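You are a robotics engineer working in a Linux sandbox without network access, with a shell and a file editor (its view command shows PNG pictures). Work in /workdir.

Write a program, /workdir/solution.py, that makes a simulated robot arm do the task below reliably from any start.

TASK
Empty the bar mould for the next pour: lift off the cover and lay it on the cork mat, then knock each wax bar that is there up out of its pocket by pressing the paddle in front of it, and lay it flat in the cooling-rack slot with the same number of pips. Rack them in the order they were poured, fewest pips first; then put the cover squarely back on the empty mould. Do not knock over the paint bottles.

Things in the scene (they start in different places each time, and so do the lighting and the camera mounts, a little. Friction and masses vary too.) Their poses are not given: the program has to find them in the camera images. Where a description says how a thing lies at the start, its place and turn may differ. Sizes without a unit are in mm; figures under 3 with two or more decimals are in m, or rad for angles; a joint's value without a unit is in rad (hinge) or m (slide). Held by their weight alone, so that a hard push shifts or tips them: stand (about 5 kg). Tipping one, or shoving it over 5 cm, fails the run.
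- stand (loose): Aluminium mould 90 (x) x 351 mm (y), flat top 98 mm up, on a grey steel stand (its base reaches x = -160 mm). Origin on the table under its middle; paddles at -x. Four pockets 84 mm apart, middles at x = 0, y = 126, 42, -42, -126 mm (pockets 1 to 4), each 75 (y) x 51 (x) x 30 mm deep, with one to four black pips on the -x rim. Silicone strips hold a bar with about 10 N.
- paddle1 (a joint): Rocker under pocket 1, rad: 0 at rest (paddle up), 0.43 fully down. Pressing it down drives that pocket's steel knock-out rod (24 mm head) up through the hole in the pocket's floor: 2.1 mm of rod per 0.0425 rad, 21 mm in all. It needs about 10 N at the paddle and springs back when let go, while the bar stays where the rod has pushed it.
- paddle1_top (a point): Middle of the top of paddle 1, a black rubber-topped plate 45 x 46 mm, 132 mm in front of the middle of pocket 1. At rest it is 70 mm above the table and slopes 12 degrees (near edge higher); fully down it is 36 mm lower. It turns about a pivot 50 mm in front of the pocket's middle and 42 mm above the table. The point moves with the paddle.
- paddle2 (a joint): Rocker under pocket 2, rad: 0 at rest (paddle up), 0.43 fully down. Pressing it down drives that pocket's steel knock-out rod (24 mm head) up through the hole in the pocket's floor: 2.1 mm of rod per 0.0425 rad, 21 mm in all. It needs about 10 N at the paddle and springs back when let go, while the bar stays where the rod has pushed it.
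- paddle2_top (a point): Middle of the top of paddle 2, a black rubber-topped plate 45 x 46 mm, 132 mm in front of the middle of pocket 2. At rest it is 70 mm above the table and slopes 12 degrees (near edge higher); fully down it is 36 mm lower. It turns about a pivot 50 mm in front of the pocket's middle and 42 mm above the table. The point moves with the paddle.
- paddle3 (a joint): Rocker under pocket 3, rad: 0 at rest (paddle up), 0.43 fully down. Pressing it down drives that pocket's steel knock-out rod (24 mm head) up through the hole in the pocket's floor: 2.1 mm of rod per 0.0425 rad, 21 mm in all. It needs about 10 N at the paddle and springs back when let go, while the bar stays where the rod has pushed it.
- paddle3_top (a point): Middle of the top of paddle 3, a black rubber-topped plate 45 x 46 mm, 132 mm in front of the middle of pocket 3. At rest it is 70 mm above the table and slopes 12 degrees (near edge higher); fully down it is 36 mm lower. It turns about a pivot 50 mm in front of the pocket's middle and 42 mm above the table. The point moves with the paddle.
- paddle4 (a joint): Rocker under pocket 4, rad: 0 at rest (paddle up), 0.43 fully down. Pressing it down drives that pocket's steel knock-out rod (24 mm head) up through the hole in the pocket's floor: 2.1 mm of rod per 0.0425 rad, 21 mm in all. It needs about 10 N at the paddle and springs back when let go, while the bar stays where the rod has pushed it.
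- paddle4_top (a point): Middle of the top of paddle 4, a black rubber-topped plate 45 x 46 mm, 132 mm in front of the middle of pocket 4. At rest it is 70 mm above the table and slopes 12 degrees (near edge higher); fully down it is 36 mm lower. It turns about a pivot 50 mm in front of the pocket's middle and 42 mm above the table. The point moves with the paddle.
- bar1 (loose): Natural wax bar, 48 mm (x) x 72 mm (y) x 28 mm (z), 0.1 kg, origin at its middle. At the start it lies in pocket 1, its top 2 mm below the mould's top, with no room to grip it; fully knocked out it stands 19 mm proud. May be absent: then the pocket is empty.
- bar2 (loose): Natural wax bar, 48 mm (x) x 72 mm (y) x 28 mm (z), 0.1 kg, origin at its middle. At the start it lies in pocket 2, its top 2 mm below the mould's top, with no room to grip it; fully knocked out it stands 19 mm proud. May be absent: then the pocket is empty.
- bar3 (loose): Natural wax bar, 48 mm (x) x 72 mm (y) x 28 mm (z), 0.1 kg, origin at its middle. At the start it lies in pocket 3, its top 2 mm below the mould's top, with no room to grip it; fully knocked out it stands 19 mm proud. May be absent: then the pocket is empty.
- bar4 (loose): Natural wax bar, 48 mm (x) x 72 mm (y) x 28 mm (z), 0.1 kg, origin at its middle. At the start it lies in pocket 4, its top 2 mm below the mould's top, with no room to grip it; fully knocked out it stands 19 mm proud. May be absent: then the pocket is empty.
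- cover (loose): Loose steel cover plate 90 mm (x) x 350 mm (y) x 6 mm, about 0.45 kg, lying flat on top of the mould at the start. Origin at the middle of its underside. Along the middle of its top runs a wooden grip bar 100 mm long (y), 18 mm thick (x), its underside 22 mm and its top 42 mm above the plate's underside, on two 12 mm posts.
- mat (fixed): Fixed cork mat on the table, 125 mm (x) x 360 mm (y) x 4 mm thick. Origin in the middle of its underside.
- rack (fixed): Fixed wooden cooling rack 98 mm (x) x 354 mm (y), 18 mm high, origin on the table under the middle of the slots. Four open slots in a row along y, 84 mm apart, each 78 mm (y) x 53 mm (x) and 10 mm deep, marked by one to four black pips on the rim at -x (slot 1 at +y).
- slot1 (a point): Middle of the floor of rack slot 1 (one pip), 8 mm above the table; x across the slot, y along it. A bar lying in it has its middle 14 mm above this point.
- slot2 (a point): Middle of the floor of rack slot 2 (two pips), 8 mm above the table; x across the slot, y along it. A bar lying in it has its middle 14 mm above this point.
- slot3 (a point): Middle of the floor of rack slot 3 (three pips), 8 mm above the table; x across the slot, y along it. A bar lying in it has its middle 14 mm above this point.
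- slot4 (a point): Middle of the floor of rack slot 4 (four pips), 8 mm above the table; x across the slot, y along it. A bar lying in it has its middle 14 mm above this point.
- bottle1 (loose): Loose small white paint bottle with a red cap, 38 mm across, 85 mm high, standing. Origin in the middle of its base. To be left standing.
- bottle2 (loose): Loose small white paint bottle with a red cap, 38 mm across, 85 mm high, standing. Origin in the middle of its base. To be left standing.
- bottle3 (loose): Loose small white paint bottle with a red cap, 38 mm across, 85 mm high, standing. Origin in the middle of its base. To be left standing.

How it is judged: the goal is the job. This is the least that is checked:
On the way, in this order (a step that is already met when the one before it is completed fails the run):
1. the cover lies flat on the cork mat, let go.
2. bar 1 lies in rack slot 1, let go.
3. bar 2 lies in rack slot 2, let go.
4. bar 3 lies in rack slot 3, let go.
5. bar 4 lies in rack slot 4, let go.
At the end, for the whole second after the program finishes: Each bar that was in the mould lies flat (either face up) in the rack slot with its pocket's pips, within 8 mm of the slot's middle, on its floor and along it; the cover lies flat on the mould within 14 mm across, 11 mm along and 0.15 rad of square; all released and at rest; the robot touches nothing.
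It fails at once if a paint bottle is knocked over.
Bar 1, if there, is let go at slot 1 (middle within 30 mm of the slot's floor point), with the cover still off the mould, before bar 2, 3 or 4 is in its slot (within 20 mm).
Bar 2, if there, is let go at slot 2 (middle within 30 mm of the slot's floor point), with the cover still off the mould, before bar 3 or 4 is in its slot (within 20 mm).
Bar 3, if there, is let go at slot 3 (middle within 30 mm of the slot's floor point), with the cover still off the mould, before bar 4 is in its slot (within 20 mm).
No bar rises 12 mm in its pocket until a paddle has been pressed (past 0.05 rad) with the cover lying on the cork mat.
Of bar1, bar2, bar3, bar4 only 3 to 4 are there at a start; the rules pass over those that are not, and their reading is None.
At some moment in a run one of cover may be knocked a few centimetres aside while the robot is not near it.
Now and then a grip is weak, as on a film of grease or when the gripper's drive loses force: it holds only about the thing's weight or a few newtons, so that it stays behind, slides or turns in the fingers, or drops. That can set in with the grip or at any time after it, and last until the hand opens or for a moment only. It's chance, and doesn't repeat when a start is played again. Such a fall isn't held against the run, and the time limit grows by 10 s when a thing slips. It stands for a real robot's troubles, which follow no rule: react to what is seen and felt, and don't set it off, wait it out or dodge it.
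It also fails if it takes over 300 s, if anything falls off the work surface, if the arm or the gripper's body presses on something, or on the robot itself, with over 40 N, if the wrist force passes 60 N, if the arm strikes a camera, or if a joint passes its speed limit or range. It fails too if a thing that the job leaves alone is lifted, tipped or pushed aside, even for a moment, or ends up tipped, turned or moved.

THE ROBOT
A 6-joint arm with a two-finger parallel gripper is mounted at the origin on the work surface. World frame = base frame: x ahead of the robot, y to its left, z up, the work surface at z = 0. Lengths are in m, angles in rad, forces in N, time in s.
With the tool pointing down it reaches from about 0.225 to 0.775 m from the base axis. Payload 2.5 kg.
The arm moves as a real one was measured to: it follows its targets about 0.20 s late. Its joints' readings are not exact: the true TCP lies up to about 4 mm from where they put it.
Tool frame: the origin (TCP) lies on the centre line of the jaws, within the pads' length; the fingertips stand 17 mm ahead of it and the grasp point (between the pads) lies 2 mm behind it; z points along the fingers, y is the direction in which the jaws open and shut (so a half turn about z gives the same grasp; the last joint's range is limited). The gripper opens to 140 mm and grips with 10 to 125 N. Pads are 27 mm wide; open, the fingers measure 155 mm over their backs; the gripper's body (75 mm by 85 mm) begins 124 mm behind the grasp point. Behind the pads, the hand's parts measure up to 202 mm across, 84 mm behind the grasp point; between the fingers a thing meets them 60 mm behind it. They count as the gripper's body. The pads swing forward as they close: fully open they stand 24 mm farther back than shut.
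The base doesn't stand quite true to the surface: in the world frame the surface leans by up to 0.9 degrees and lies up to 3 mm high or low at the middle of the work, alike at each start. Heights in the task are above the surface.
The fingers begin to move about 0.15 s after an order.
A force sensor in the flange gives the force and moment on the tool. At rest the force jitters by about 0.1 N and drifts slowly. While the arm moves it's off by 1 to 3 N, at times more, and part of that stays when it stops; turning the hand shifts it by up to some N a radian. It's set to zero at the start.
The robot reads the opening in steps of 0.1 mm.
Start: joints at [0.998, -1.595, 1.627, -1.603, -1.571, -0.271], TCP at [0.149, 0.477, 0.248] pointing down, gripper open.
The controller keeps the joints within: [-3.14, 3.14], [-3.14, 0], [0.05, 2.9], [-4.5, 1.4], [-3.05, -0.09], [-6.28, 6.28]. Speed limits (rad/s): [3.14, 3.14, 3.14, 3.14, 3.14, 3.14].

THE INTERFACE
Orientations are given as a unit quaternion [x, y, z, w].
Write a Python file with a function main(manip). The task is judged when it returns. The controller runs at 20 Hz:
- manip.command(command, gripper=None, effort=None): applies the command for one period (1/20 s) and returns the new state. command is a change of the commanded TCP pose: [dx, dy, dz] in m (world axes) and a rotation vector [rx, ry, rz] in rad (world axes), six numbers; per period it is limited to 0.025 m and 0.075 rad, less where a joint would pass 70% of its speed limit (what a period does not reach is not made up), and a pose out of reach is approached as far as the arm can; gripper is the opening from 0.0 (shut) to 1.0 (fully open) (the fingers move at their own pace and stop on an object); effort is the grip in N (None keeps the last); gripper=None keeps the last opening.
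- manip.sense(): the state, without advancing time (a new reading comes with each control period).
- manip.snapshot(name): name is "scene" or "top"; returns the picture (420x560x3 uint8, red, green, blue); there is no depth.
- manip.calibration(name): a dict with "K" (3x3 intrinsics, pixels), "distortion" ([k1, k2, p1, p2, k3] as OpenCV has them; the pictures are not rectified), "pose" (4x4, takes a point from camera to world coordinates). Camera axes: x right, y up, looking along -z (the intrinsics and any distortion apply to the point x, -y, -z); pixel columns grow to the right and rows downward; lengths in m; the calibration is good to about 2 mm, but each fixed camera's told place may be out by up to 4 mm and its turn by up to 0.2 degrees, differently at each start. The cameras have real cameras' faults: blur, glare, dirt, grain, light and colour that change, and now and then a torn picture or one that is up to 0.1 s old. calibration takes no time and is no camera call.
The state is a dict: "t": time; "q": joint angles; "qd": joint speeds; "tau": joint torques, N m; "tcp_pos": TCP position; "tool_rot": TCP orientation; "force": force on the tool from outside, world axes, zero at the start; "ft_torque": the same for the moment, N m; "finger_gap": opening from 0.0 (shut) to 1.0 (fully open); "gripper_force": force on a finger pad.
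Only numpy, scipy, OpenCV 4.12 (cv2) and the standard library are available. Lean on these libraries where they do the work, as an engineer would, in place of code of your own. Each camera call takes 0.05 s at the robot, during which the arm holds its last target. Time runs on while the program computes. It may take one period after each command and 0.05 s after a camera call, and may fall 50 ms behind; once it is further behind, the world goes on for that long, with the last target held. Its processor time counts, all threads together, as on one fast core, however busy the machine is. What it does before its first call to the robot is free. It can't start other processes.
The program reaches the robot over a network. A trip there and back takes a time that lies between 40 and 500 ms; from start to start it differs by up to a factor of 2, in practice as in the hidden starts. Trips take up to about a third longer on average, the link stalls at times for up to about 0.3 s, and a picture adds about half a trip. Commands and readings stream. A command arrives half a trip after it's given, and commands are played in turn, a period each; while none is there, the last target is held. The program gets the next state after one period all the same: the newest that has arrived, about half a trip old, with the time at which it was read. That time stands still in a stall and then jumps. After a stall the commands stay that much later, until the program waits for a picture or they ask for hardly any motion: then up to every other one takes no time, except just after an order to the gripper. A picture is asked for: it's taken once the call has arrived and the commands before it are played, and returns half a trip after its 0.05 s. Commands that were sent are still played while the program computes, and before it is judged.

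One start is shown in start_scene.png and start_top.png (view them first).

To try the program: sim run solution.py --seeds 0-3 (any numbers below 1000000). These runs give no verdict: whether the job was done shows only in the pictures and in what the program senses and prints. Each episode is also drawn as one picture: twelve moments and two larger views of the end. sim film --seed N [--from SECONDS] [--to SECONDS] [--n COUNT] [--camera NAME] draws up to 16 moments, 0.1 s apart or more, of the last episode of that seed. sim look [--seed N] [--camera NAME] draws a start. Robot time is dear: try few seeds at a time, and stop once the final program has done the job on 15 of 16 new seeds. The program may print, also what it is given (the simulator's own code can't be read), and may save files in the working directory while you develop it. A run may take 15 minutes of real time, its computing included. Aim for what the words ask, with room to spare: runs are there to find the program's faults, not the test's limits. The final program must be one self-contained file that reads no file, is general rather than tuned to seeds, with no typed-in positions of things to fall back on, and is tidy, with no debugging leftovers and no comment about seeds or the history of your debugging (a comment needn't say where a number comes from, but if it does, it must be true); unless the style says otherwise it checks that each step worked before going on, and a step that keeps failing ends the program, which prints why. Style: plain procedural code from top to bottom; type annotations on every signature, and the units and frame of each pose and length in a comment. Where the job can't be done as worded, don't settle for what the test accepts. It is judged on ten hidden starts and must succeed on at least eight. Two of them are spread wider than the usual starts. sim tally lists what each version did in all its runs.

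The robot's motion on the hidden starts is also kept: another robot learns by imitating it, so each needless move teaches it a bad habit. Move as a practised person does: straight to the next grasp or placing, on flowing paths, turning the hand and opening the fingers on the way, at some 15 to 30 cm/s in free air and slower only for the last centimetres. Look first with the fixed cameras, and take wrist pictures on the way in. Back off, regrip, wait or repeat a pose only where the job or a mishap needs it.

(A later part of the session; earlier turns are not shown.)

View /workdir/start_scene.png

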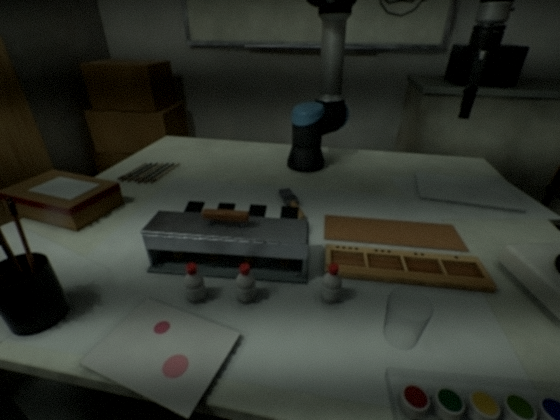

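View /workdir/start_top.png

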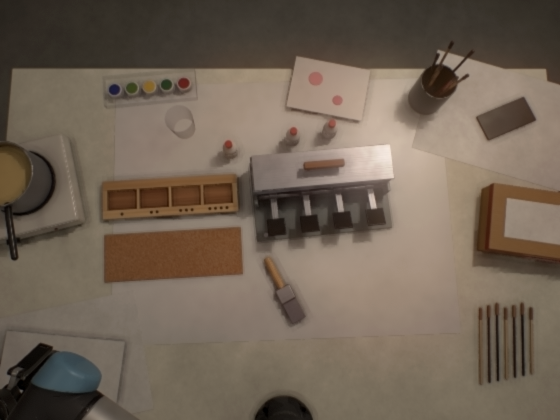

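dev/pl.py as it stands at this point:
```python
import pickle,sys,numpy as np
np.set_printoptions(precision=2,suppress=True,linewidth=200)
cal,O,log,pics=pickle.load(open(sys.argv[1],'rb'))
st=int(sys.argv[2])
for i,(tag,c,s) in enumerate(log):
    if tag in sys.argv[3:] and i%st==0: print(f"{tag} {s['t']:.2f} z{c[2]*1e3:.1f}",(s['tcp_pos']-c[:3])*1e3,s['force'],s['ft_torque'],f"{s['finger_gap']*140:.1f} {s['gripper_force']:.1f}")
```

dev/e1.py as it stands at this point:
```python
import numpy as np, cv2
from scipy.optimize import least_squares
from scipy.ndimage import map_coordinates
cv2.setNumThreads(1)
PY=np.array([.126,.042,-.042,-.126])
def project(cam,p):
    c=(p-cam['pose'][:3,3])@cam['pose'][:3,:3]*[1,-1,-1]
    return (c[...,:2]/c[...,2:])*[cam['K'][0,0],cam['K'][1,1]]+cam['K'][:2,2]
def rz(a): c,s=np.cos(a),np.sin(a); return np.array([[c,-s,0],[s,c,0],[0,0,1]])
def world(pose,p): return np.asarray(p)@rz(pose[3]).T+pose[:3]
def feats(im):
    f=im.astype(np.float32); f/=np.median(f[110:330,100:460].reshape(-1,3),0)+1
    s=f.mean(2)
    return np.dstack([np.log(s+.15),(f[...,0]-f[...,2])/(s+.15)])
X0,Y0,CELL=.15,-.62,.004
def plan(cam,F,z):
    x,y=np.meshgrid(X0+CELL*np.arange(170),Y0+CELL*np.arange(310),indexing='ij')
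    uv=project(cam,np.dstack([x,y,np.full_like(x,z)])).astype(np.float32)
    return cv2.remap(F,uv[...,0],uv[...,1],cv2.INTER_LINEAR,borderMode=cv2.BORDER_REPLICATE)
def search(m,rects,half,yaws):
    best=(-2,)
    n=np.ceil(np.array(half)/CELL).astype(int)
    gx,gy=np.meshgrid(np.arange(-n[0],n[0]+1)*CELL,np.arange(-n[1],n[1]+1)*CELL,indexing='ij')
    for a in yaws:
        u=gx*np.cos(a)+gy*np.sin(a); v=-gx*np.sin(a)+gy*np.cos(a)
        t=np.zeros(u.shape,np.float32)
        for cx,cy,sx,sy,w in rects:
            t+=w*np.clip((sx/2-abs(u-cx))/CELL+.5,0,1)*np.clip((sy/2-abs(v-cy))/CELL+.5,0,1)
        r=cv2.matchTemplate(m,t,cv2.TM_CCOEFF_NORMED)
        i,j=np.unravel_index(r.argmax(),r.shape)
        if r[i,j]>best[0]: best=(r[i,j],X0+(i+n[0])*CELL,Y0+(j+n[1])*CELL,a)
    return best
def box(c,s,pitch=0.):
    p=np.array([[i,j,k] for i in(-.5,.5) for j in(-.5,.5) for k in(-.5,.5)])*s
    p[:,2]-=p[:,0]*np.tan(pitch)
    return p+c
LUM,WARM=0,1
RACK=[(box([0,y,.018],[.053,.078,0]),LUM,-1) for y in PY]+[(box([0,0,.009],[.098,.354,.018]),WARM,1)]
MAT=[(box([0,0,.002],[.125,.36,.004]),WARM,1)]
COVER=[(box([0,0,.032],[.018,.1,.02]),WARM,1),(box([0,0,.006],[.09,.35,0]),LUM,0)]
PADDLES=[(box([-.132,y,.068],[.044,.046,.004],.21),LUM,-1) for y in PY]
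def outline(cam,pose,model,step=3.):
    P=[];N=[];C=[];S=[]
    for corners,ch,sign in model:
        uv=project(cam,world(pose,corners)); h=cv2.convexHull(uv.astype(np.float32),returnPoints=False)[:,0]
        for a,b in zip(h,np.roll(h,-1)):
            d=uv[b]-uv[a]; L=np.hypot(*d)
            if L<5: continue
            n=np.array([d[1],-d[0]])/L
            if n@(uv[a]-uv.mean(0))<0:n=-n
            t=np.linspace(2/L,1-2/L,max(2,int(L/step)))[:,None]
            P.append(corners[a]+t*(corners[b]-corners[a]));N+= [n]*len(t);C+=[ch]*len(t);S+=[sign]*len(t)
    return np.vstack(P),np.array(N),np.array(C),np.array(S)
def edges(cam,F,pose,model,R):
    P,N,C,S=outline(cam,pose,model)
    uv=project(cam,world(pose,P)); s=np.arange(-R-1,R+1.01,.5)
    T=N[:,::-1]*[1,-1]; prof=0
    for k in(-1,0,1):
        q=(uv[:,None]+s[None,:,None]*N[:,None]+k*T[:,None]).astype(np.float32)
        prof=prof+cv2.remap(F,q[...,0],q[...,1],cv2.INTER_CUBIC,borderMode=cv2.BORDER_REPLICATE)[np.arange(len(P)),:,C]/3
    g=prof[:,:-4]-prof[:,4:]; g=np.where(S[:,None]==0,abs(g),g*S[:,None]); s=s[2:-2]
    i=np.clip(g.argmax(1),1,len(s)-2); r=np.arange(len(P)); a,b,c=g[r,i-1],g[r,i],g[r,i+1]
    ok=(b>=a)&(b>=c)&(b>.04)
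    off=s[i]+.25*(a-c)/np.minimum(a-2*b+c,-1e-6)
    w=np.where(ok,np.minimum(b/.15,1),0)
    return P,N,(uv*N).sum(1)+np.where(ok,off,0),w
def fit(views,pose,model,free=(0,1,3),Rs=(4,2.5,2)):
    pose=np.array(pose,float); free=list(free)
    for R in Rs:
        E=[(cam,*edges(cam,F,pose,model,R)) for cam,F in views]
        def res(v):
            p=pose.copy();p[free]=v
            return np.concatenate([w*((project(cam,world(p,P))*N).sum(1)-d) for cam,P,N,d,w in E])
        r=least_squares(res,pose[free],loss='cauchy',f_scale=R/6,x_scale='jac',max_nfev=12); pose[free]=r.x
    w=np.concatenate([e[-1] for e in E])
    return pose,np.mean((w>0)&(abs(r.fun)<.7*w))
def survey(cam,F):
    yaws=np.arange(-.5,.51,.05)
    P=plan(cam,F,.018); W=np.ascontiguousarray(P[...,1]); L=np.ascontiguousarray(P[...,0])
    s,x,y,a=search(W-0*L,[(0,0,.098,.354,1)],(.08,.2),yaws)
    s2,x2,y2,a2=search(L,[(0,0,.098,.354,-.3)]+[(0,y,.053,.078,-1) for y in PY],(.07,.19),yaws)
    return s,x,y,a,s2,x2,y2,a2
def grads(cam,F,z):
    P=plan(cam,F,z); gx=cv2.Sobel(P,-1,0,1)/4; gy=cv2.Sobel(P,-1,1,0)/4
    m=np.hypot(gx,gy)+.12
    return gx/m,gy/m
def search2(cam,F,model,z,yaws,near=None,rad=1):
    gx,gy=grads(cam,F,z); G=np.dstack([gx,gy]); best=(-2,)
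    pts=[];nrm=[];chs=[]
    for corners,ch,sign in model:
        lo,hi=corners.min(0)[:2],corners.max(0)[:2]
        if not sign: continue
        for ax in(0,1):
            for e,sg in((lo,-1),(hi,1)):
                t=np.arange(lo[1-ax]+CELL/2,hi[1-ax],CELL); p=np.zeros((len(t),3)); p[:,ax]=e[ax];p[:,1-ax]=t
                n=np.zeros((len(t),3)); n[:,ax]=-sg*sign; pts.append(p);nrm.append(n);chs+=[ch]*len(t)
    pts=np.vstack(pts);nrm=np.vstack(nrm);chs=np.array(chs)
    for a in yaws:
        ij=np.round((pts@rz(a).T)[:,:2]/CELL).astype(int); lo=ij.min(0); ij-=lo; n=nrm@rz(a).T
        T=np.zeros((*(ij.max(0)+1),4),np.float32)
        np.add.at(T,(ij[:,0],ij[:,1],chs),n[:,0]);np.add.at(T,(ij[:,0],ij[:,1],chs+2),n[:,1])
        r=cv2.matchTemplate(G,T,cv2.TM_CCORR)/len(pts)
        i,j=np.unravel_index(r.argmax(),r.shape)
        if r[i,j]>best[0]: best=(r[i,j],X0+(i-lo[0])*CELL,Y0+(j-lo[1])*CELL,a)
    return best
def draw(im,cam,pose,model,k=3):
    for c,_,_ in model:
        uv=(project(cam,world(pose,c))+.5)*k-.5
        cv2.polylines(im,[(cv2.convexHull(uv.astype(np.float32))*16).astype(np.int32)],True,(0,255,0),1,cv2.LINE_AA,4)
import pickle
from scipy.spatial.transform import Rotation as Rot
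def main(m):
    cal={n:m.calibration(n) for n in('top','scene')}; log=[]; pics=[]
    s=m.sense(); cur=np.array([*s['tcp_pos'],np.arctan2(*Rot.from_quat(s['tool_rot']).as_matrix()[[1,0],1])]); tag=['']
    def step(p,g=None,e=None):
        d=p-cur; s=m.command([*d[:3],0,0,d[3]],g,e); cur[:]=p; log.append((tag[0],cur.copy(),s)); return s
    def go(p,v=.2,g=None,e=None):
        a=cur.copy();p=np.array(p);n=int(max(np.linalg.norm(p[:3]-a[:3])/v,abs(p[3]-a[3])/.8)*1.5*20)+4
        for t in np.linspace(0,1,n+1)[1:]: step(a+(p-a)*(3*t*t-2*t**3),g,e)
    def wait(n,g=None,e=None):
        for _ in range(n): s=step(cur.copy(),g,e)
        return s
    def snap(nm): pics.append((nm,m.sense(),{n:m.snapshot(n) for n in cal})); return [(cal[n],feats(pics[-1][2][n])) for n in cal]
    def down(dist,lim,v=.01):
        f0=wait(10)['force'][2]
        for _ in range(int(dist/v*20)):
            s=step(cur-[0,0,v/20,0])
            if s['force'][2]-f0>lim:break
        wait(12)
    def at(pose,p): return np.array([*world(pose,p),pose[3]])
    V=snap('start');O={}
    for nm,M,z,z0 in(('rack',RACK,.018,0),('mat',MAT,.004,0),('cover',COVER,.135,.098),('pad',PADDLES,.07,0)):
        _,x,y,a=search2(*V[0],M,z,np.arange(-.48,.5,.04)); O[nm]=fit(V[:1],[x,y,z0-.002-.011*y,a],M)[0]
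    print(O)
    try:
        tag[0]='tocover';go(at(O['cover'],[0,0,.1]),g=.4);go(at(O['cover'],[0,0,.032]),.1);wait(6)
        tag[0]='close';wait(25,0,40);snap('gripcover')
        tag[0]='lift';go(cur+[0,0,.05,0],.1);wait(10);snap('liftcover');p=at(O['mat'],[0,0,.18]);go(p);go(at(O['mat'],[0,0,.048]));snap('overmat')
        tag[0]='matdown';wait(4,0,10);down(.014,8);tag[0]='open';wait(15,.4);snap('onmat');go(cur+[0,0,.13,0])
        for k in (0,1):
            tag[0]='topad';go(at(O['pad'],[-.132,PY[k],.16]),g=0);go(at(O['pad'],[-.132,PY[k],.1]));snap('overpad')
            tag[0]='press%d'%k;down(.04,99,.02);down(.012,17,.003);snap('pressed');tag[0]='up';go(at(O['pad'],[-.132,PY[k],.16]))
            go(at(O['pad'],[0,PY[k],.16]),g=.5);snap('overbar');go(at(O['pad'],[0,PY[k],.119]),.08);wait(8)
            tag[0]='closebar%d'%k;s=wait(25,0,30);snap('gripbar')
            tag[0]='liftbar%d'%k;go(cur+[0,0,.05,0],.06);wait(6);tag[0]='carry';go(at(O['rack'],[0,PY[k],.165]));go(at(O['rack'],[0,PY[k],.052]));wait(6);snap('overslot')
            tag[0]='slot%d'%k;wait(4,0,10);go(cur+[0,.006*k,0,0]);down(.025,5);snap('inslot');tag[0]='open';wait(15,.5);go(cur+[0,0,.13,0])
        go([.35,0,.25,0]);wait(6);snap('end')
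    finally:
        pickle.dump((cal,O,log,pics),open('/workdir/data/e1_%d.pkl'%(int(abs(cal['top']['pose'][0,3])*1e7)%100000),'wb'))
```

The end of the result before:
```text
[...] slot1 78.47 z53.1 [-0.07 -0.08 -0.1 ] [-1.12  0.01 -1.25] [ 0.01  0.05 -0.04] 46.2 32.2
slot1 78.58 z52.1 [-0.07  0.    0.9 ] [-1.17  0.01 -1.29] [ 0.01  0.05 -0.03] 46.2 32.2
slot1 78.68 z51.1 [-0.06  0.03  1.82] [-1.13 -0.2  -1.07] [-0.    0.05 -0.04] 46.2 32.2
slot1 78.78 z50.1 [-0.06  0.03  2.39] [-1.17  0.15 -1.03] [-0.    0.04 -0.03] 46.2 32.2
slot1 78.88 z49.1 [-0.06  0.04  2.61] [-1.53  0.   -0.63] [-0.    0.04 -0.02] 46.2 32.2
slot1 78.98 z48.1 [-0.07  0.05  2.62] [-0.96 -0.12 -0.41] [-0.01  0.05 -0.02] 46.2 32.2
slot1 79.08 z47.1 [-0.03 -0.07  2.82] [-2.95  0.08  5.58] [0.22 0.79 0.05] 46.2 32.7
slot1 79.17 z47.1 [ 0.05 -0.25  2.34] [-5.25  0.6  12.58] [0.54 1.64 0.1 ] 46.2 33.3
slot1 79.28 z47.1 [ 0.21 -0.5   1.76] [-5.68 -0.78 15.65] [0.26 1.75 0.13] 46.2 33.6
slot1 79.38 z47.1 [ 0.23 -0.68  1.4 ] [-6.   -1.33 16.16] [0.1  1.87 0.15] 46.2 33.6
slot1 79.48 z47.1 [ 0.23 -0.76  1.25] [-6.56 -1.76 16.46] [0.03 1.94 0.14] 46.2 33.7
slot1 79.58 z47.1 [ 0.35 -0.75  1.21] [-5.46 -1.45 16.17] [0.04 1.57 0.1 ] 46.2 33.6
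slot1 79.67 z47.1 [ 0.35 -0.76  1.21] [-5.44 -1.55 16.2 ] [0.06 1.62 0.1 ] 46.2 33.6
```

```bash
cd /workdir; python - <<'E'
import pickle,cv2,numpy as np
cal,O,log,pics=pickle.load(open('data/e1_90369.pkl','rb'))
print([p[0] for p in pics])
sel=[p for i,p in enumerate(pics) if i in(2,4,6,8,9,15,16,17)]
def n(im): return np.clip(im/np.percentile(im,90)*220,0,255).astype('uint8')
o=[cv2.resize(np.vstack([n(p[2]['top'][110:330,110:470,::-1]),n(p[2]['scene'][150:310,90:450,::-1])]),None,fx=1.38,fy=1.38,interpolation=cv2.INTER_CUBIC) for p in sel]
cv2.imwrite('m.png',np.vstack([np.hstack(o[:4]),np.hstack(o[4:])]))
cv2.imwrite('z.png',np.vstack([cv2.resize(n(pics[-1][2]['top'][130:250,110:470,::-1]),None,fx=4,fy=4,interpolation=cv2.INTER_CUBIC),cv2.resize(n(pics[9][2]['scene'][170:300,90:450,::-1]),None,fx=4,fy=4,interpolation=cv2.INTER_CUBIC)]))
E
```

View /workdir/m.png

View /workdir/z.png

```text
['start', 'gripcover', 'liftcover', 'overmat', 'onmat', 'overpad', 'pressed', 'overbar', 'gripbar', 'overslot', 'inslot', 'overpad', 'pressed', 'overbar', 'gripbar', 'overslot', 'inslot', 'end']
```

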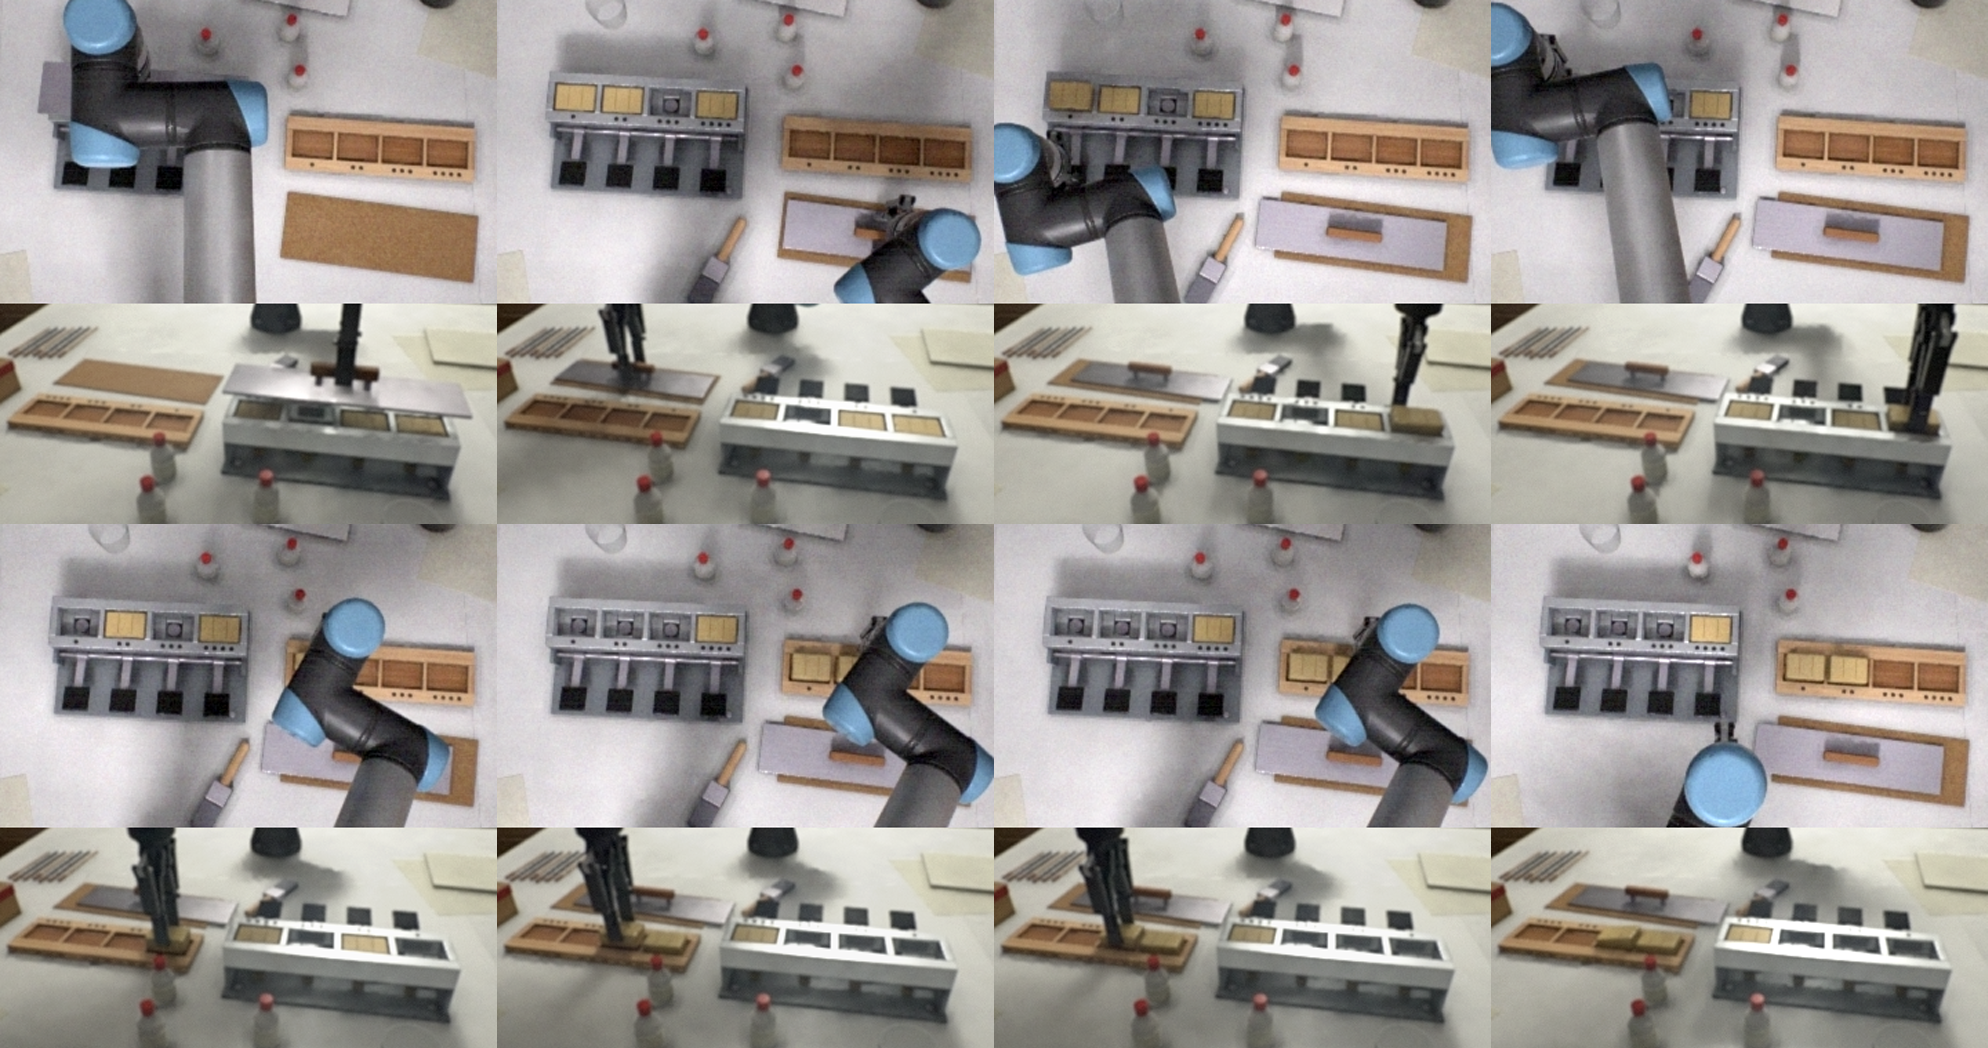

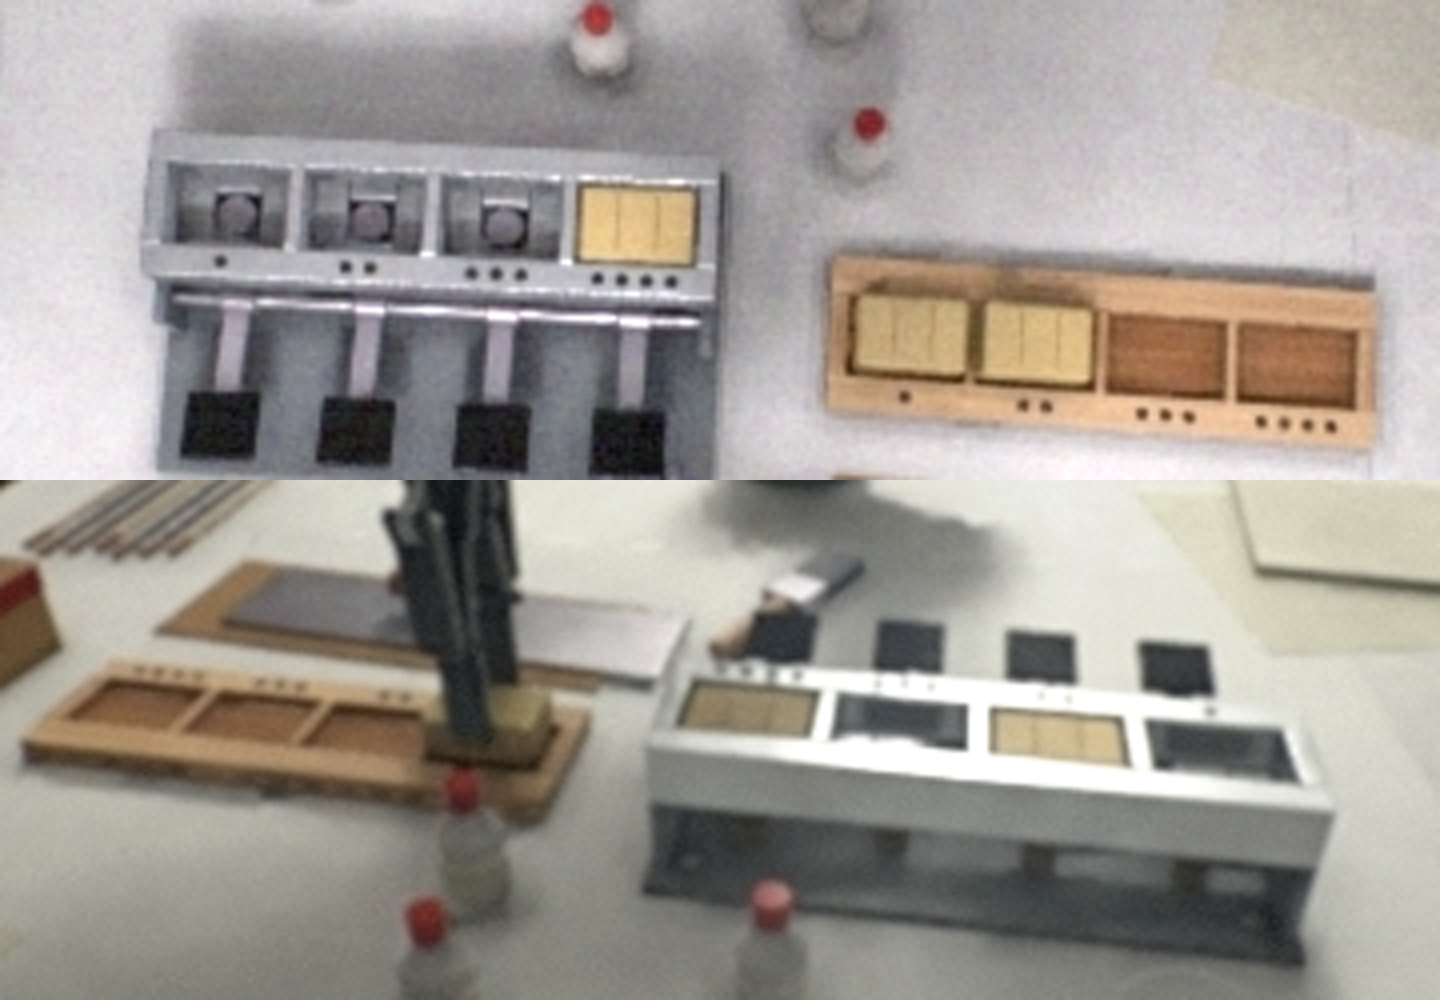

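```bash
cd /workdir; python - <<'E'
s=open('dev/e1.py').read()
s=s.replace("tag[0]='close';wait(25,0,40)","tag[0]='close';[wait(1,g/140,10) for g in range(34,10,-1)];wait(10,0,10)")
s=s.replace("wait(4,0,10);down(.014,8)","down(.022,8)")
s=s.replace("down(.04,99,.02);down(.012,17,.003)","down(.045,99,.04);down(.014,14,.003)")
s=s.replace("s=wait(25,0,30)","[wait(1,g/140,10) for g in range(64,40,-1)];wait(10,0,10)")
s=s.replace("wait(4,0,10);go(cur+[0,.006*k,0,0]);down(.025,5)","(wait(8,0,30),wait(8,.02,10),wait(8,.3,10),wait(8,.32,10)) if k else 0;go(cur+[.006*k,0,0,0]);down(.025,5)")
open('dev/e1.py','w').write(s)
E
sim run dev/e1.py --seeds 7; f=data/e1_94077.pkl; python dev/pl.py $f 1 close | tail -22; python dev/pl.py $f 2 matdown | tail -12;python dev/pl.py $f 6 press0 press1; python dev/pl.py $f 1 closebar0 | tail -24;python dev/pl.py $f 3 liftbar0;  python dev/pl.py $f 2 slot0 | tail -12;python dev/pl.py $f 3 slot1
```

```text
seed 7: ran (89.28 s, 0.72 s of it while the program computed)
  peaks (forces smoothed over 0.04 s; joint_speed as a share of its limit): {'wrist_N': 31.38, 'joint_speed': 0.17}
  printed:
    {'rack': array([ 0.47047824,  0.29171024, -0.005212  , -0.10787136]), 'mat': array([ 0.31781153,  0.29562076, -0.005256  , -0.05538447]), 'cover': array([ 0.64272161, -0.1800399 ,  0.09798   ,  0.01158027]), 'pad': array([ 6.39301353e-01, -1.75316943e-01, -2.00000000e-05,  2.03045504e-02])}
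seed 7 drawn, picture: /workdir/pics/film_23_7.png
1 run
close 9.42 z130.0 [ 0.   -0.01  0.  ] [-0.75  0.95  0.11] [ 0.02  0.03 -0.  ] 26.5 0.0
close 9.47 z130.0 [ 0. -0.  0.] [-0.53  0.85  0.14] [0.03 0.03 0.01] 25.6 0.0
close 9.52 z130.0 [0.   0.01 0.  ] [-0.66  0.9   0.18] [0.03 0.02 0.01] 24.6 0.0
close 9.57 z130.0 [-0.   -0.   -0.01] [-0.6   0.94  0.15] [0.03 0.03 0.  ] 23.5 0.0
close 9.62 z130.0 [0.   0.01 0.  ] [-0.78  0.86  0.28] [ 0.03  0.03 -0.01] 22.3 0.0
close 9.68 z130.0 [ 0.   -0.01  0.  ] [-0.57  0.91  0.34] [ 0.03  0.03 -0.  ] 21.3 0.0
close 9.72 z130.0 [0.   0.01 0.  ] [-0.71  1.09  0.2 ] [0.04 0.03 0.  ] 20.3 0.0
close 9.77 z130.0 [ 0.01 -0.    0.  ] [-0.71  1.04  0.4 ] [ 0.03  0.04 -0.  ] 19.5 0.0
close 9.82 z130.0 [-0.08 -0.02 -0.  ] [-0.67  0.98  0.36] [0.05 0.02 0.  ] 18.3 0.0
close 9.88 z130.0 [-0.03 -0.02  0.04] [-0.36  0.49 -1.23] [-0.03 -0.02 -0.12] 17.6 9.9
close 9.93 z130.0 [-0.01 -0.02  0.07] [-1.01  0.8   0.56] [0.03 0.19 0.03] 17.6 10.3
close 9.97 z130.0 [-0.01 -0.02  0.06] [-1.03  0.92  0.98] [0.04 0.23 0.03] 17.6 10.4
close 10.03 z130.0 [-0.01 -0.02  0.07] [-0.96  0.93  1.17] [0.04 0.2  0.05] 17.6 10.4
close 10.07 z130.0 [-0.01 -0.02  0.07] [-1.24  0.95  1.  ] [0.03 0.21 0.02] 17.6 10.4
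close 10.12 z130.0 [-0.01 -0.02  0.06] [-1.05  0.91  1.14] [0.03 0.21 0.04] 17.6 10.4
close 10.18 z130.0 [-0.02 -0.01  0.06] [-1.    0.88  1.01] [0.05 0.22 0.03] 17.6 10.4
close 10.22 z130.0 [-0.02 -0.02  0.06] [-1.14  0.95  1.03] [0.05 0.21 0.03] 17.6 10.4
close 10.27 z130.0 [-0.02 -0.01  0.06] [-0.87  0.93  1.06] [0.03 0.22 0.03] 17.6 10.4
close 10.32 z130.0 [-0.01 -0.02  0.06] [-1.02  1.08  1.13] [0.05 0.21 0.02] 17.6 10.4
close 10.38 z130.0 [-0.01 -0.02  0.06] [-1.12  0.98  1.11] [0.05 0.21 0.04] 17.6 10.4
close 10.43 z130.0 [-0.01 -0.02  0.06] [-0.95  1.    1.  ] [0.04 0.23 0.02] 17.6 10.4
close 10.47 z130.0 [-0.01 -0.02  0.07] [-1.07  1.03  0.99] [0.03 0.2  0.03] 17.6 10.4
matdown 20.01 z32.2 [-0.26 -0.13  2.35] [-0.74  0.4  -3.28] [-0.    0.01 -0.  ] 17.6 9.9
matdown 20.11 z31.2 [-0.26 -0.13  2.35] [-0.35  0.75 -3.2 ] [-0.    0.01  0.01] 17.6 9.9
matdown 20.21 z30.2 [-0.25 -0.12  2.35] [-0.22  0.98 -2.87] [0.01 0.02 0.  ] 17.6 9.9
matdown 20.30 z29.2 [-0.25 -0.12  2.43] [-0.36  0.78 -3.17] [-0.    0.01  0.01] 17.6 9.9
matdown 20.39 z28.2 [-0.25 -0.12  2.52] [-0.47  0.61 -3.55] [-0.01  0.    0.  ] 17.6 9.9
matdown 20.51 z27.2 [-0.11 -0.05  2.57] [-5.5  -1.89 13.06] [-0.79  1.46 -0.02] 17.6 11.6
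matdown 20.61 z27.2 [0.33 0.2  2.3 ] [-9.25 -3.68 26.39] [-1.33  2.9  -0.02] 17.6 13.0
matdown 20.71 z27.2 [0.4  0.37 1.69] [-10.2   -3.08  26.84] [-1.02  3.04 -0.02] 17.6 13.2
matdown 20.81 z27.2 [0.4  0.45 1.29] [-9.75 -2.32 26.  ] [-0.84  2.97 -0.03] 17.6 13.2
matdown 20.91 z27.2 [0.42 0.48 1.15] [-10.94  -2.9   29.59] [-1.02  3.38 -0.01] 17.6 13.6
matdown 21.00 z27.2 [0.42 0.49 1.11] [-10.72  -2.57  28.94] [-1.02  3.37 -0.02] 17.6 13.6
matdown 21.10 z27.2 [0.42 0.48 1.11] [-11.23  -3.21  30.01] [-1.05  3.46 -0.01] 17.6 13.7
press0 27.82 z100.0 [-0.    0.    0.09] [-0.59  0.47  0.54] [ 0.02  0.02 -0.01] 0.0 0.0
press0 28.12 z96.0 [-0.  0.  4.] [-0.59  0.23  0.54] [0.02 0.04 0.  ] 0.0 0.0
press0 28.42 z84.0 [ 0.06 -0.02 11.42] [-0.71  0.97  0.38] [ 0.03  0.03 -0.01] 0.0 0.0
press0 28.73 z72.0 [-0.02 -0.04 11.76] [-4.03  1.3   4.4 ] [ 0.1   1.05 -0.01] 0.0 2.0
press0 29.02 z60.0 [-0.14 -0.11 12.19] [-4.58  0.63  5.2 ] [-0.05  1.36 -0.03] 0.0 2.3
press0 29.32 z56.0 [-0.32 -0.16  3.98] [-5.79  0.1   6.08] [-0.2   1.78 -0.03] -0.0 3.0
press0 29.62 z56.0 [-0.35 -0.18  0.29] [-6.2   0.21  5.92] [-0.24  1.83 -0.03] -0.0 3.0
press0 29.93 z56.0 [-0.35 -0.18  0.07] [-6.31  0.22  5.79] [-0.23  1.86 -0.02] -0.0 3.0
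press0 30.23 z56.0 [-0.35 -0.18  0.06] [-6.28  0.34  5.78] [-0.25  1.85 -0.03] -0.0 3.0
press0 30.52 z55.1 [-0.34 -0.19  0.75] [-6.2   0.39  5.85] [-0.24  1.87 -0.04] -0.0 3.0
press0 30.82 z54.2 [-0.33 -0.19  0.85] [-6.31  0.19  5.88] [-0.24  1.84 -0.03] -0.0 3.1
press0 31.12 z53.3 [-0.32 -0.19  0.89] [-5.75  0.04  5.77] [-0.26  1.79 -0.01] -0.0 3.0
press0 31.43 z52.4 [-0.3  -0.2   0.87] [-5.86 -0.05  6.05] [-0.25  1.73 -0.02] -0.0 3.1
press0 31.73 z51.5 [-0.28 -0.2   0.88] [-5.52 -0.03  5.91] [-0.26  1.67 -0.03] -0.0 3.1
press0 32.02 z50.6 [-0.25 -0.21  0.9 ] [-5.44 -0.04  6.26] [-0.27  1.59 -0.03] -0.0 3.1
press0 32.33 z49.7 [-0.2  -0.22  0.93] [-5.26  0.18  6.27] [-0.27  1.5  -0.04] -0.0 3.1
press0 32.62 z48.8 [-0.16 -0.22  0.95] [-4.95 -0.08  6.15] [-0.28  1.39 -0.04] -0.0 3.1
press0 32.92 z47.9 [-0.11 -0.23  1.  ] [-4.59 -0.06  5.98] [-0.28  1.29 -0.03] -0.0 3.1
press0 33.23 z47.0 [-0.06 -0.24  1.  ] [-4.1   0.08  6.7 ] [-0.28  1.2  -0.01] -0.0 3.4
press0 33.52 z46.1 [ 0.09 -0.28  1.32] [-6.1   0.59 12.85] [-0.01  1.85 -0.02] -0.0 6.6
press0 33.82 z45.2 [ 0.25 -0.3   1.65] [-8.42  1.34 19.1 ] [ 0.26  2.54 -0.01] -0.0 10.0
press0 34.12 z45.0 [ 0.39 -0.32  1.31] [-10.36   2.21  24.99] [0.52 3.17 0.  ] -0.0 12.9
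press0 34.42 z45.0 [ 0.41 -0.32  1.24] [-10.56   2.33  25.46] [ 0.55  3.28 -0.  ] -0.0 13.3
press1 58.87 z100.0 [-0.01  0.01  0.08] [-0.59  0.52  0.11] [ 0.02  0.03 -0.  ] 0.0 0.0
press1 59.15 z96.0 [-0.    0.01  4.  ] [-0.76  0.7   0.17] [0.02 0.03 0.01] 0.0 0.0
press1 59.46 z84.0 [ 0.04 -0.02  9.97] [-0.66  0.48  0.49] [ 0.03  0.02 -0.02] 0.0 0.0
press1 59.76 z72.0 [-0.07 -0.1  10.52] [-3.94  0.65  4.83] [ 0.07  1.08 -0.02] 0.0 2.1
press1 60.06 z60.0 [-0.19 -0.18 10.55] [-4.52  0.58  5.1 ] [-0.04  1.45 -0.03] 0.0 2.4
press1 60.36 z56.0 [-0.37 -0.23  3.04] [-6.24  0.5   5.7 ] [-0.21  1.81 -0.04] -0.0 3.0
press1 60.52 z56.0 [-0.37 -0.24  0.77] [-6.04  0.    5.51] [-0.22  1.82 -0.03] -0.0 3.1
press1 60.96 z56.0 [-0.35 -0.25  0.13] [-6.14  0.02  5.48] [-0.2   1.85 -0.03] -0.0 3.1
press1 61.27 z56.0 [-0.35 -0.25  0.11] [-6.31  0.01  5.6 ] [-0.21  1.86 -0.02] -0.0 3.1
press1 61.56 z55.1 [-0.35 -0.25  0.85] [-6.14  0.03  5.64] [-0.19  1.87 -0.02] -0.0 3.1
press1 61.85 z54.2 [-0.34 -0.25  0.98] [-5.96  0.17  5.47] [-0.23  1.8  -0.02] -0.0 3.2
press1 62.17 z53.3 [-0.31 -0.26  0.95] [-5.73  0.07  5.87] [-0.22  1.76 -0.03] -0.0 3.1
press1 62.47 z52.4 [-0.28 -0.27  0.97] [-5.43  0.13  5.6 ] [-0.22  1.68 -0.04] -0.0 3.1
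press1 62.77 z51.5 [-0.26 -0.27  0.97] [-5.28 -0.08  5.78] [-0.24  1.62 -0.02] -0.0 3.1
press1 63.07 z50.6 [-0.22 -0.28  1.  ] [-5.05 -0.27  6.08] [-0.25  1.51 -0.03] -0.0 3.1
press1 63.36 z49.7 [-0.17 -0.28  1.05] [-4.38 -0.14  6.11] [-0.25  1.4  -0.02] -0.0 3.1
press1 63.66 z48.8 [-0.12 -0.29  1.07] [-4.29  0.06  6.1 ] [-0.23  1.3  -0.01] -0.0 3.1
press1 63.97 z47.9 [-0.05 -0.3   1.12] [-4.71  0.48  7.74] [-0.15  1.3  -0.02] -0.0 4.0
press1 64.27 z47.0 [ 0.09 -0.34  1.45] [-6.37  1.57 13.84] [ 0.23  1.96 -0.02] -0.0 7.3
press1 64.56 z46.1 [ 0.23 -0.39  1.81] [-8.42  2.74 19.99] [0.63 2.6  0.  ] -0.0 10.5
press1 64.86 z46.1 [ 0.36 -0.41  1.38] [-10.38   3.79  24.94] [0.97 3.13 0.01] -0.0 13.1
press1 65.17 z46.1 [ 0.37 -0.42  1.34] [-10.59   3.74  25.58] [1.01 3.18 0.01] -0.0 13.4
closebar0 39.15 z119.0 [-0.   -0.   -0.01] [-0.44  0.69  0.51] [ 0.03  0.03 -0.01] 58.1 0.0
closebar0 39.20 z119.0 [ 0. -0. -0.] [-0.55  0.68  0.39] [0.03 0.02 0.  ] 57.1 0.0
closebar0 39.25 z119.0 [-0. -0. -0.] [-0.45  0.71  0.43] [ 0.04  0.03 -0.01] 56.2 0.0
closebar0 39.30 z119.0 [-0.    0.01  0.  ] [-0.51  0.73  0.14] [0.02 0.03 0.01] 55.1 0.0
closebar0 39.34 z119.0 [ 0. -0. -0.] [-0.39  0.75  0.46] [ 0.02  0.02 -0.02] 54.2 0.0
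closebar0 39.40 z119.0 [-0.    0.   -0.01] [-0.5   0.68  0.44] [ 0.03  0.   -0.01] 53.0 0.1
closebar0 39.43 z119.0 [0.04 0.01 0.02] [0.27 0.65 1.19] [ 0.08 -0.3  -0.03] 52.3 0.5
closebar0 39.49 z119.0 [0.21 0.01 0.12] [1.69 0.85 1.14] [ 0.1  -0.73 -0.03] 51.3 1.1
closebar0 39.55 z119.0 [0.38 0.01 0.23] [2.91 0.98 0.74] [ 0.08 -1.15 -0.03] 50.2 1.7
closebar0 39.60 z119.0 [0.53 0.01 0.32] [3.82 0.75 0.55] [ 0.1  -1.53 -0.03] 49.2 2.3
closebar0 39.64 z119.0 [0.64 0.01 0.38] [4.73 1.16 1.8 ] [ 0.15 -1.81 -0.06] 48.3 2.7
closebar0 39.68 z119.0 [0.73 0.02 0.44] [5.09 0.97 2.2 ] [ 0.2  -2.01 -0.08] 47.5 8.6
closebar0 39.75 z119.0 [0.77 0.03 0.47] [4.78 1.04 1.38] [ 0.18 -1.94 -0.09] 47.5 10.0
closebar0 39.80 z119.0 [0.77 0.01 0.47] [4.9  1.07 1.26] [ 0.17 -1.94 -0.09] 47.5 10.0
closebar0 39.85 z119.0 [0.77 0.02 0.47] [4.86 1.09 1.4 ] [ 0.18 -1.93 -0.1 ] 47.5 10.0
closebar0 39.90 z119.0 [0.77 0.01 0.47] [4.9  1.13 1.31] [ 0.17 -1.93 -0.1 ] 47.5 10.0
closebar0 39.95 z119.0 [0.77 0.02 0.47] [4.82 1.12 1.49] [ 0.17 -1.94 -0.08] 47.5 10.0
closebar0 40.00 z119.0 [0.77 0.02 0.47] [4.89 1.08 1.26] [ 0.16 -1.93 -0.1 ] 47.5 10.0
closebar0 40.03 z119.0 [0.77 0.02 0.47] [4.81 1.04 1.33] [ 0.18 -1.93 -0.07] 47.5 10.0
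closebar0 40.09 z119.0 [0.77 0.02 0.47] [4.82 1.29 1.37] [ 0.17 -1.92 -0.11] 47.5 10.0
closebar0 40.15 z119.0 [0.77 0.02 0.47] [4.84 1.07 1.39] [ 0.16 -1.94 -0.09] 47.5 10.0
closebar0 40.19 z119.0 [0.77 0.01 0.47] [4.89 1.29 1.28] [ 0.18 -1.94 -0.08] 47.5 10.0
closebar0 40.25 z119.0 [0.77 0.01 0.47] [4.84 1.01 1.35] [ 0.18 -1.92 -0.1 ] 47.5 10.0
closebar0 40.29 z119.0 [0.77 0.03 0.47] [4.66 1.07 1.23] [ 0.17 -1.94 -0.09] 47.5 10.0
liftbar0 40.71 z119.7 [ 0.77  0.01 -0.21] [4.86 1.12 1.26] [ 0.18 -1.92 -0.1 ] 47.5 10.0
liftbar0 40.86 z122.9 [ 0.68  0.04 -3.38] [ 6.54  0.64 -3.4 ] [ 0.07 -2.46 -0.1 ] 47.4 10.3
liftbar0 41.01 z128.3 [ 0.45  0.09 -7.34] [ 5.8   0.96 -5.21] [ 0.05 -2.18 -0.02] 47.4 10.4
liftbar0 41.16 z135.1 [  0.48   0.08 -10.19] [ 5.75  0.31 -4.94] [ 0.05 -2.27 -0.01] 47.4 10.4
liftbar0 41.31 z142.7 [ -0.04   0.02 -12.04] [-0.62  0.62 -1.01] [0.03 0.04 0.  ] 47.4 10.8
liftbar0 41.45 z150.4 [ -0.04   0.02 -13.42] [-0.61  0.78 -1.94] [ 0.02  0.02 -0.01] 47.4 10.8
liftbar0 41.61 z157.5 [ -0.03   0.   -12.79] [-1.08  0.96 -1.38] [ 0.03  0.03 -0.01] 47.4 10.8
liftbar0 41.75 z163.4 [ -0.02   0.   -11.72] [-0.64  0.73 -1.51] [0.02 0.01 0.  ] 47.4 10.8
liftbar0 41.89 z167.5 [-0.01  0.01 -9.35] [-0.47  0.03 -1.63] [ 0.02  0.02 -0.  ] 47.4 10.8
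liftbar0 42.06 z169.0 [-0.01  0.   -4.86] [-0.59  0.75 -1.54] [0.02 0.03 0.  ] 47.4 10.8
liftbar0 42.20 z169.0 [-0.01  0.01 -1.73] [-0.48  0.45 -1.42] [ 0.01  0.02 -0.01] 47.4 10.8
liftbar0 42.36 z169.0 [-0.03  0.01 -0.47] [-0.92  0.3  -1.39] [0.01 0.02 0.01] 47.4 10.8
slot0 49.85 z33.8 [ 0.08 -0.06  2.66] [ 0.86  0.18 -0.64] [-0.03 -0.27  0.01] 47.4 10.8
slot0 49.94 z32.8 [ 0.08 -0.06  2.73] [ 0.64  0.1  -0.16] [-0.04 -0.28  0.02] 47.4 10.8
slot0 50.06 z31.8 [ 0.08 -0.06  2.57] [ 0.26 -0.1  -0.52] [-0.04 -0.26  0.02] 47.4 10.8
slot0 50.14 z30.8 [ 0.08 -0.06  2.73] [ 0.36 -0.21 -0.26] [-0.03 -0.28  0.03] 47.4 10.8
slot0 50.26 z29.8 [ 0.08 -0.06  2.57] [ 0.66  0.22 -0.17] [-0.03 -0.28  0.03] 47.4 10.8
slot0 50.36 z28.8 [0.19 0.03 2.84] [-2.33 -0.96  9.05] [-0.47  0.55 -0.03] 47.4 11.6
slot0 50.46 z28.8 [0.51 0.25 2.63] [-4.03 -2.38 19.11] [-0.92  1.37  0.  ] 47.4 12.4
slot0 50.56 z28.8 [0.78 0.45 2.47] [-5.7  -2.96 24.8 ] [-1.1   1.91 -0.02] 47.4 12.9
slot0 50.66 z28.8 [0.92 0.53 2.38] [-5.61 -3.05 26.8 ] [-1.14  1.92 -0.01] 47.4 13.0
slot0 50.75 z28.8 [0.96 0.57 2.32] [-6.55 -3.24 27.1 ] [-1.2   2.06 -0.02] 47.4 13.1
slot0 50.86 z28.8 [0.96 0.57 2.31] [-6.76 -3.68 27.67] [-1.27  2.17 -0.04] 47.4 13.1
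slot0 50.96 z28.8 [0.95 0.57 2.3 ] [-6.93 -3.88 27.86] [-1.29  2.23 -0.03] 47.4 13.2
slot1 78.62 z46.8 [-0.07 -0.03 -0.07] [-0.47  0.29 -0.65] [-0.    0.04 -0.  ] 46.0 37.9
slot1 78.77 z46.8 [-0.08 -0.03 -0.09] [-0.47  0.23 -0.54] [0.01 0.03 0.  ] 46.0 37.9
slot1 78.90 z46.8 [-0.08 -0.03 -0.1 ] [-0.37  0.33 -0.73] [0.02 0.02 0.01] 46.0 37.9
slot1 79.06 z46.8 [-0.08 -0.03 -0.1 ] [-0.53  0.26 -0.66] [ 0.02  0.02 -0.  ] 46.0 37.9
slot1 79.21 z46.8 [-0.08 -0.03 -0.09] [-0.4   0.4  -0.45] [ 0.01  0.02 -0.  ] 46.0 37.9
slot1 79.36 z46.8 [-0.07 -0.03 -0.1 ] [-0.47  0.11 -0.7 ] [ 0.    0.02 -0.01] 46.0 37.9
slot1 79.51 z46.8 [-0.07 -0.03 -0.1 ] [-0.57  0.27 -0.65] [-0.01  0.01 -0.01] 46.0 37.9
slot1 79.66 z46.8 [-0.08 -0.03 -0.1 ] [-0.65  0.27 -0.62] [0.01 0.02 0.01] 46.0 37.9
slot1 79.80 z46.8 [-0.07 -0.03 -0.1 ] [-0.57  0.32 -0.67] [0.01 0.02 0.02] 46.0 37.9
slot1 79.97 z46.8 [-0.07 -0.03 -0.1 ] [-0.36  0.26 -0.67] [-0.01  0.02  0.  ] 46.0 37.9
slot1 80.12 z46.8 [-0.08 -0.03 -0.1 ] [-0.41  0.29 -0.81] [0.02 0.01 0.  ] 46.0 37.9
slot1 80.27 z46.8 [-5.1  -0.04 -0.1 ] [-0.51  0.3  -0.84] [0.02 0.03 0.  ] 46.0 37.9
slot1 80.40 z46.8 [-4.4  -0.02 -0.08] [-0.6   0.53 -0.61] [ 0.02  0.04 -0.01] 46.0 37.9
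slot1 80.57 z46.8 [-1.22 -0.03 -0.1 ] [-0.77 -0.07 -0.99] [-0.01 -0.    0.01] 46.0 37.9
slot1 80.71 z46.8 [-0.38 -0.03 -0.11] [-0.6   0.29 -1.15] [-0.    0.01  0.01] 46.0 37.9
slot1 80.85 z46.3 [-0.15 -0.03  0.4 ] [-0.77  0.21 -1.12] [-0.01  0.03  0.01] 46.0 37.9
slot1 81.02 z44.8 [-0.08 -0.02  1.78] [-0.37  0.14 -1.01] [0.01 0.   0.01] 46.0 37.9
slot1 81.16 z43.3 [-0.06 -0.03  2.4 ] [-0.5   0.34 -0.95] [-0.    0.02 -0.01] 46.0 37.9
slot1 81.31 z41.8 [-0.07 -0.03  2.55] [-0.58  0.26 -0.64] [-0.    0.02 -0.01] 46.0 37.9
slot1 81.46 z40.3 [-0.08 -0.02  2.58] [-0.04  0.34 -0.88] [ 0.03  0.02 -0.  ] 46.0 37.9
slot1 81.61 z39.3 [0.14 0.06 2.4 ] [-2.43 -0.06  8.72] [-0.26  0.56 -0.01] 46.0 38.7
slot1 81.76 z39.3 [0.82 0.35 2.15] [-5.14 -1.03 21.64] [-0.62  1.18 -0.03] 46.0 39.8
slot1 81.92 z39.3 [1.1  0.47 2.09] [-5.85 -1.66 25.17] [-0.76  1.4  -0.01] 46.0 40.1
slot1 82.06 z39.3 [1.12 0.47 2.06] [-6.58 -1.83 26.32] [-0.87  1.6  -0.04] 46.0 40.2
```

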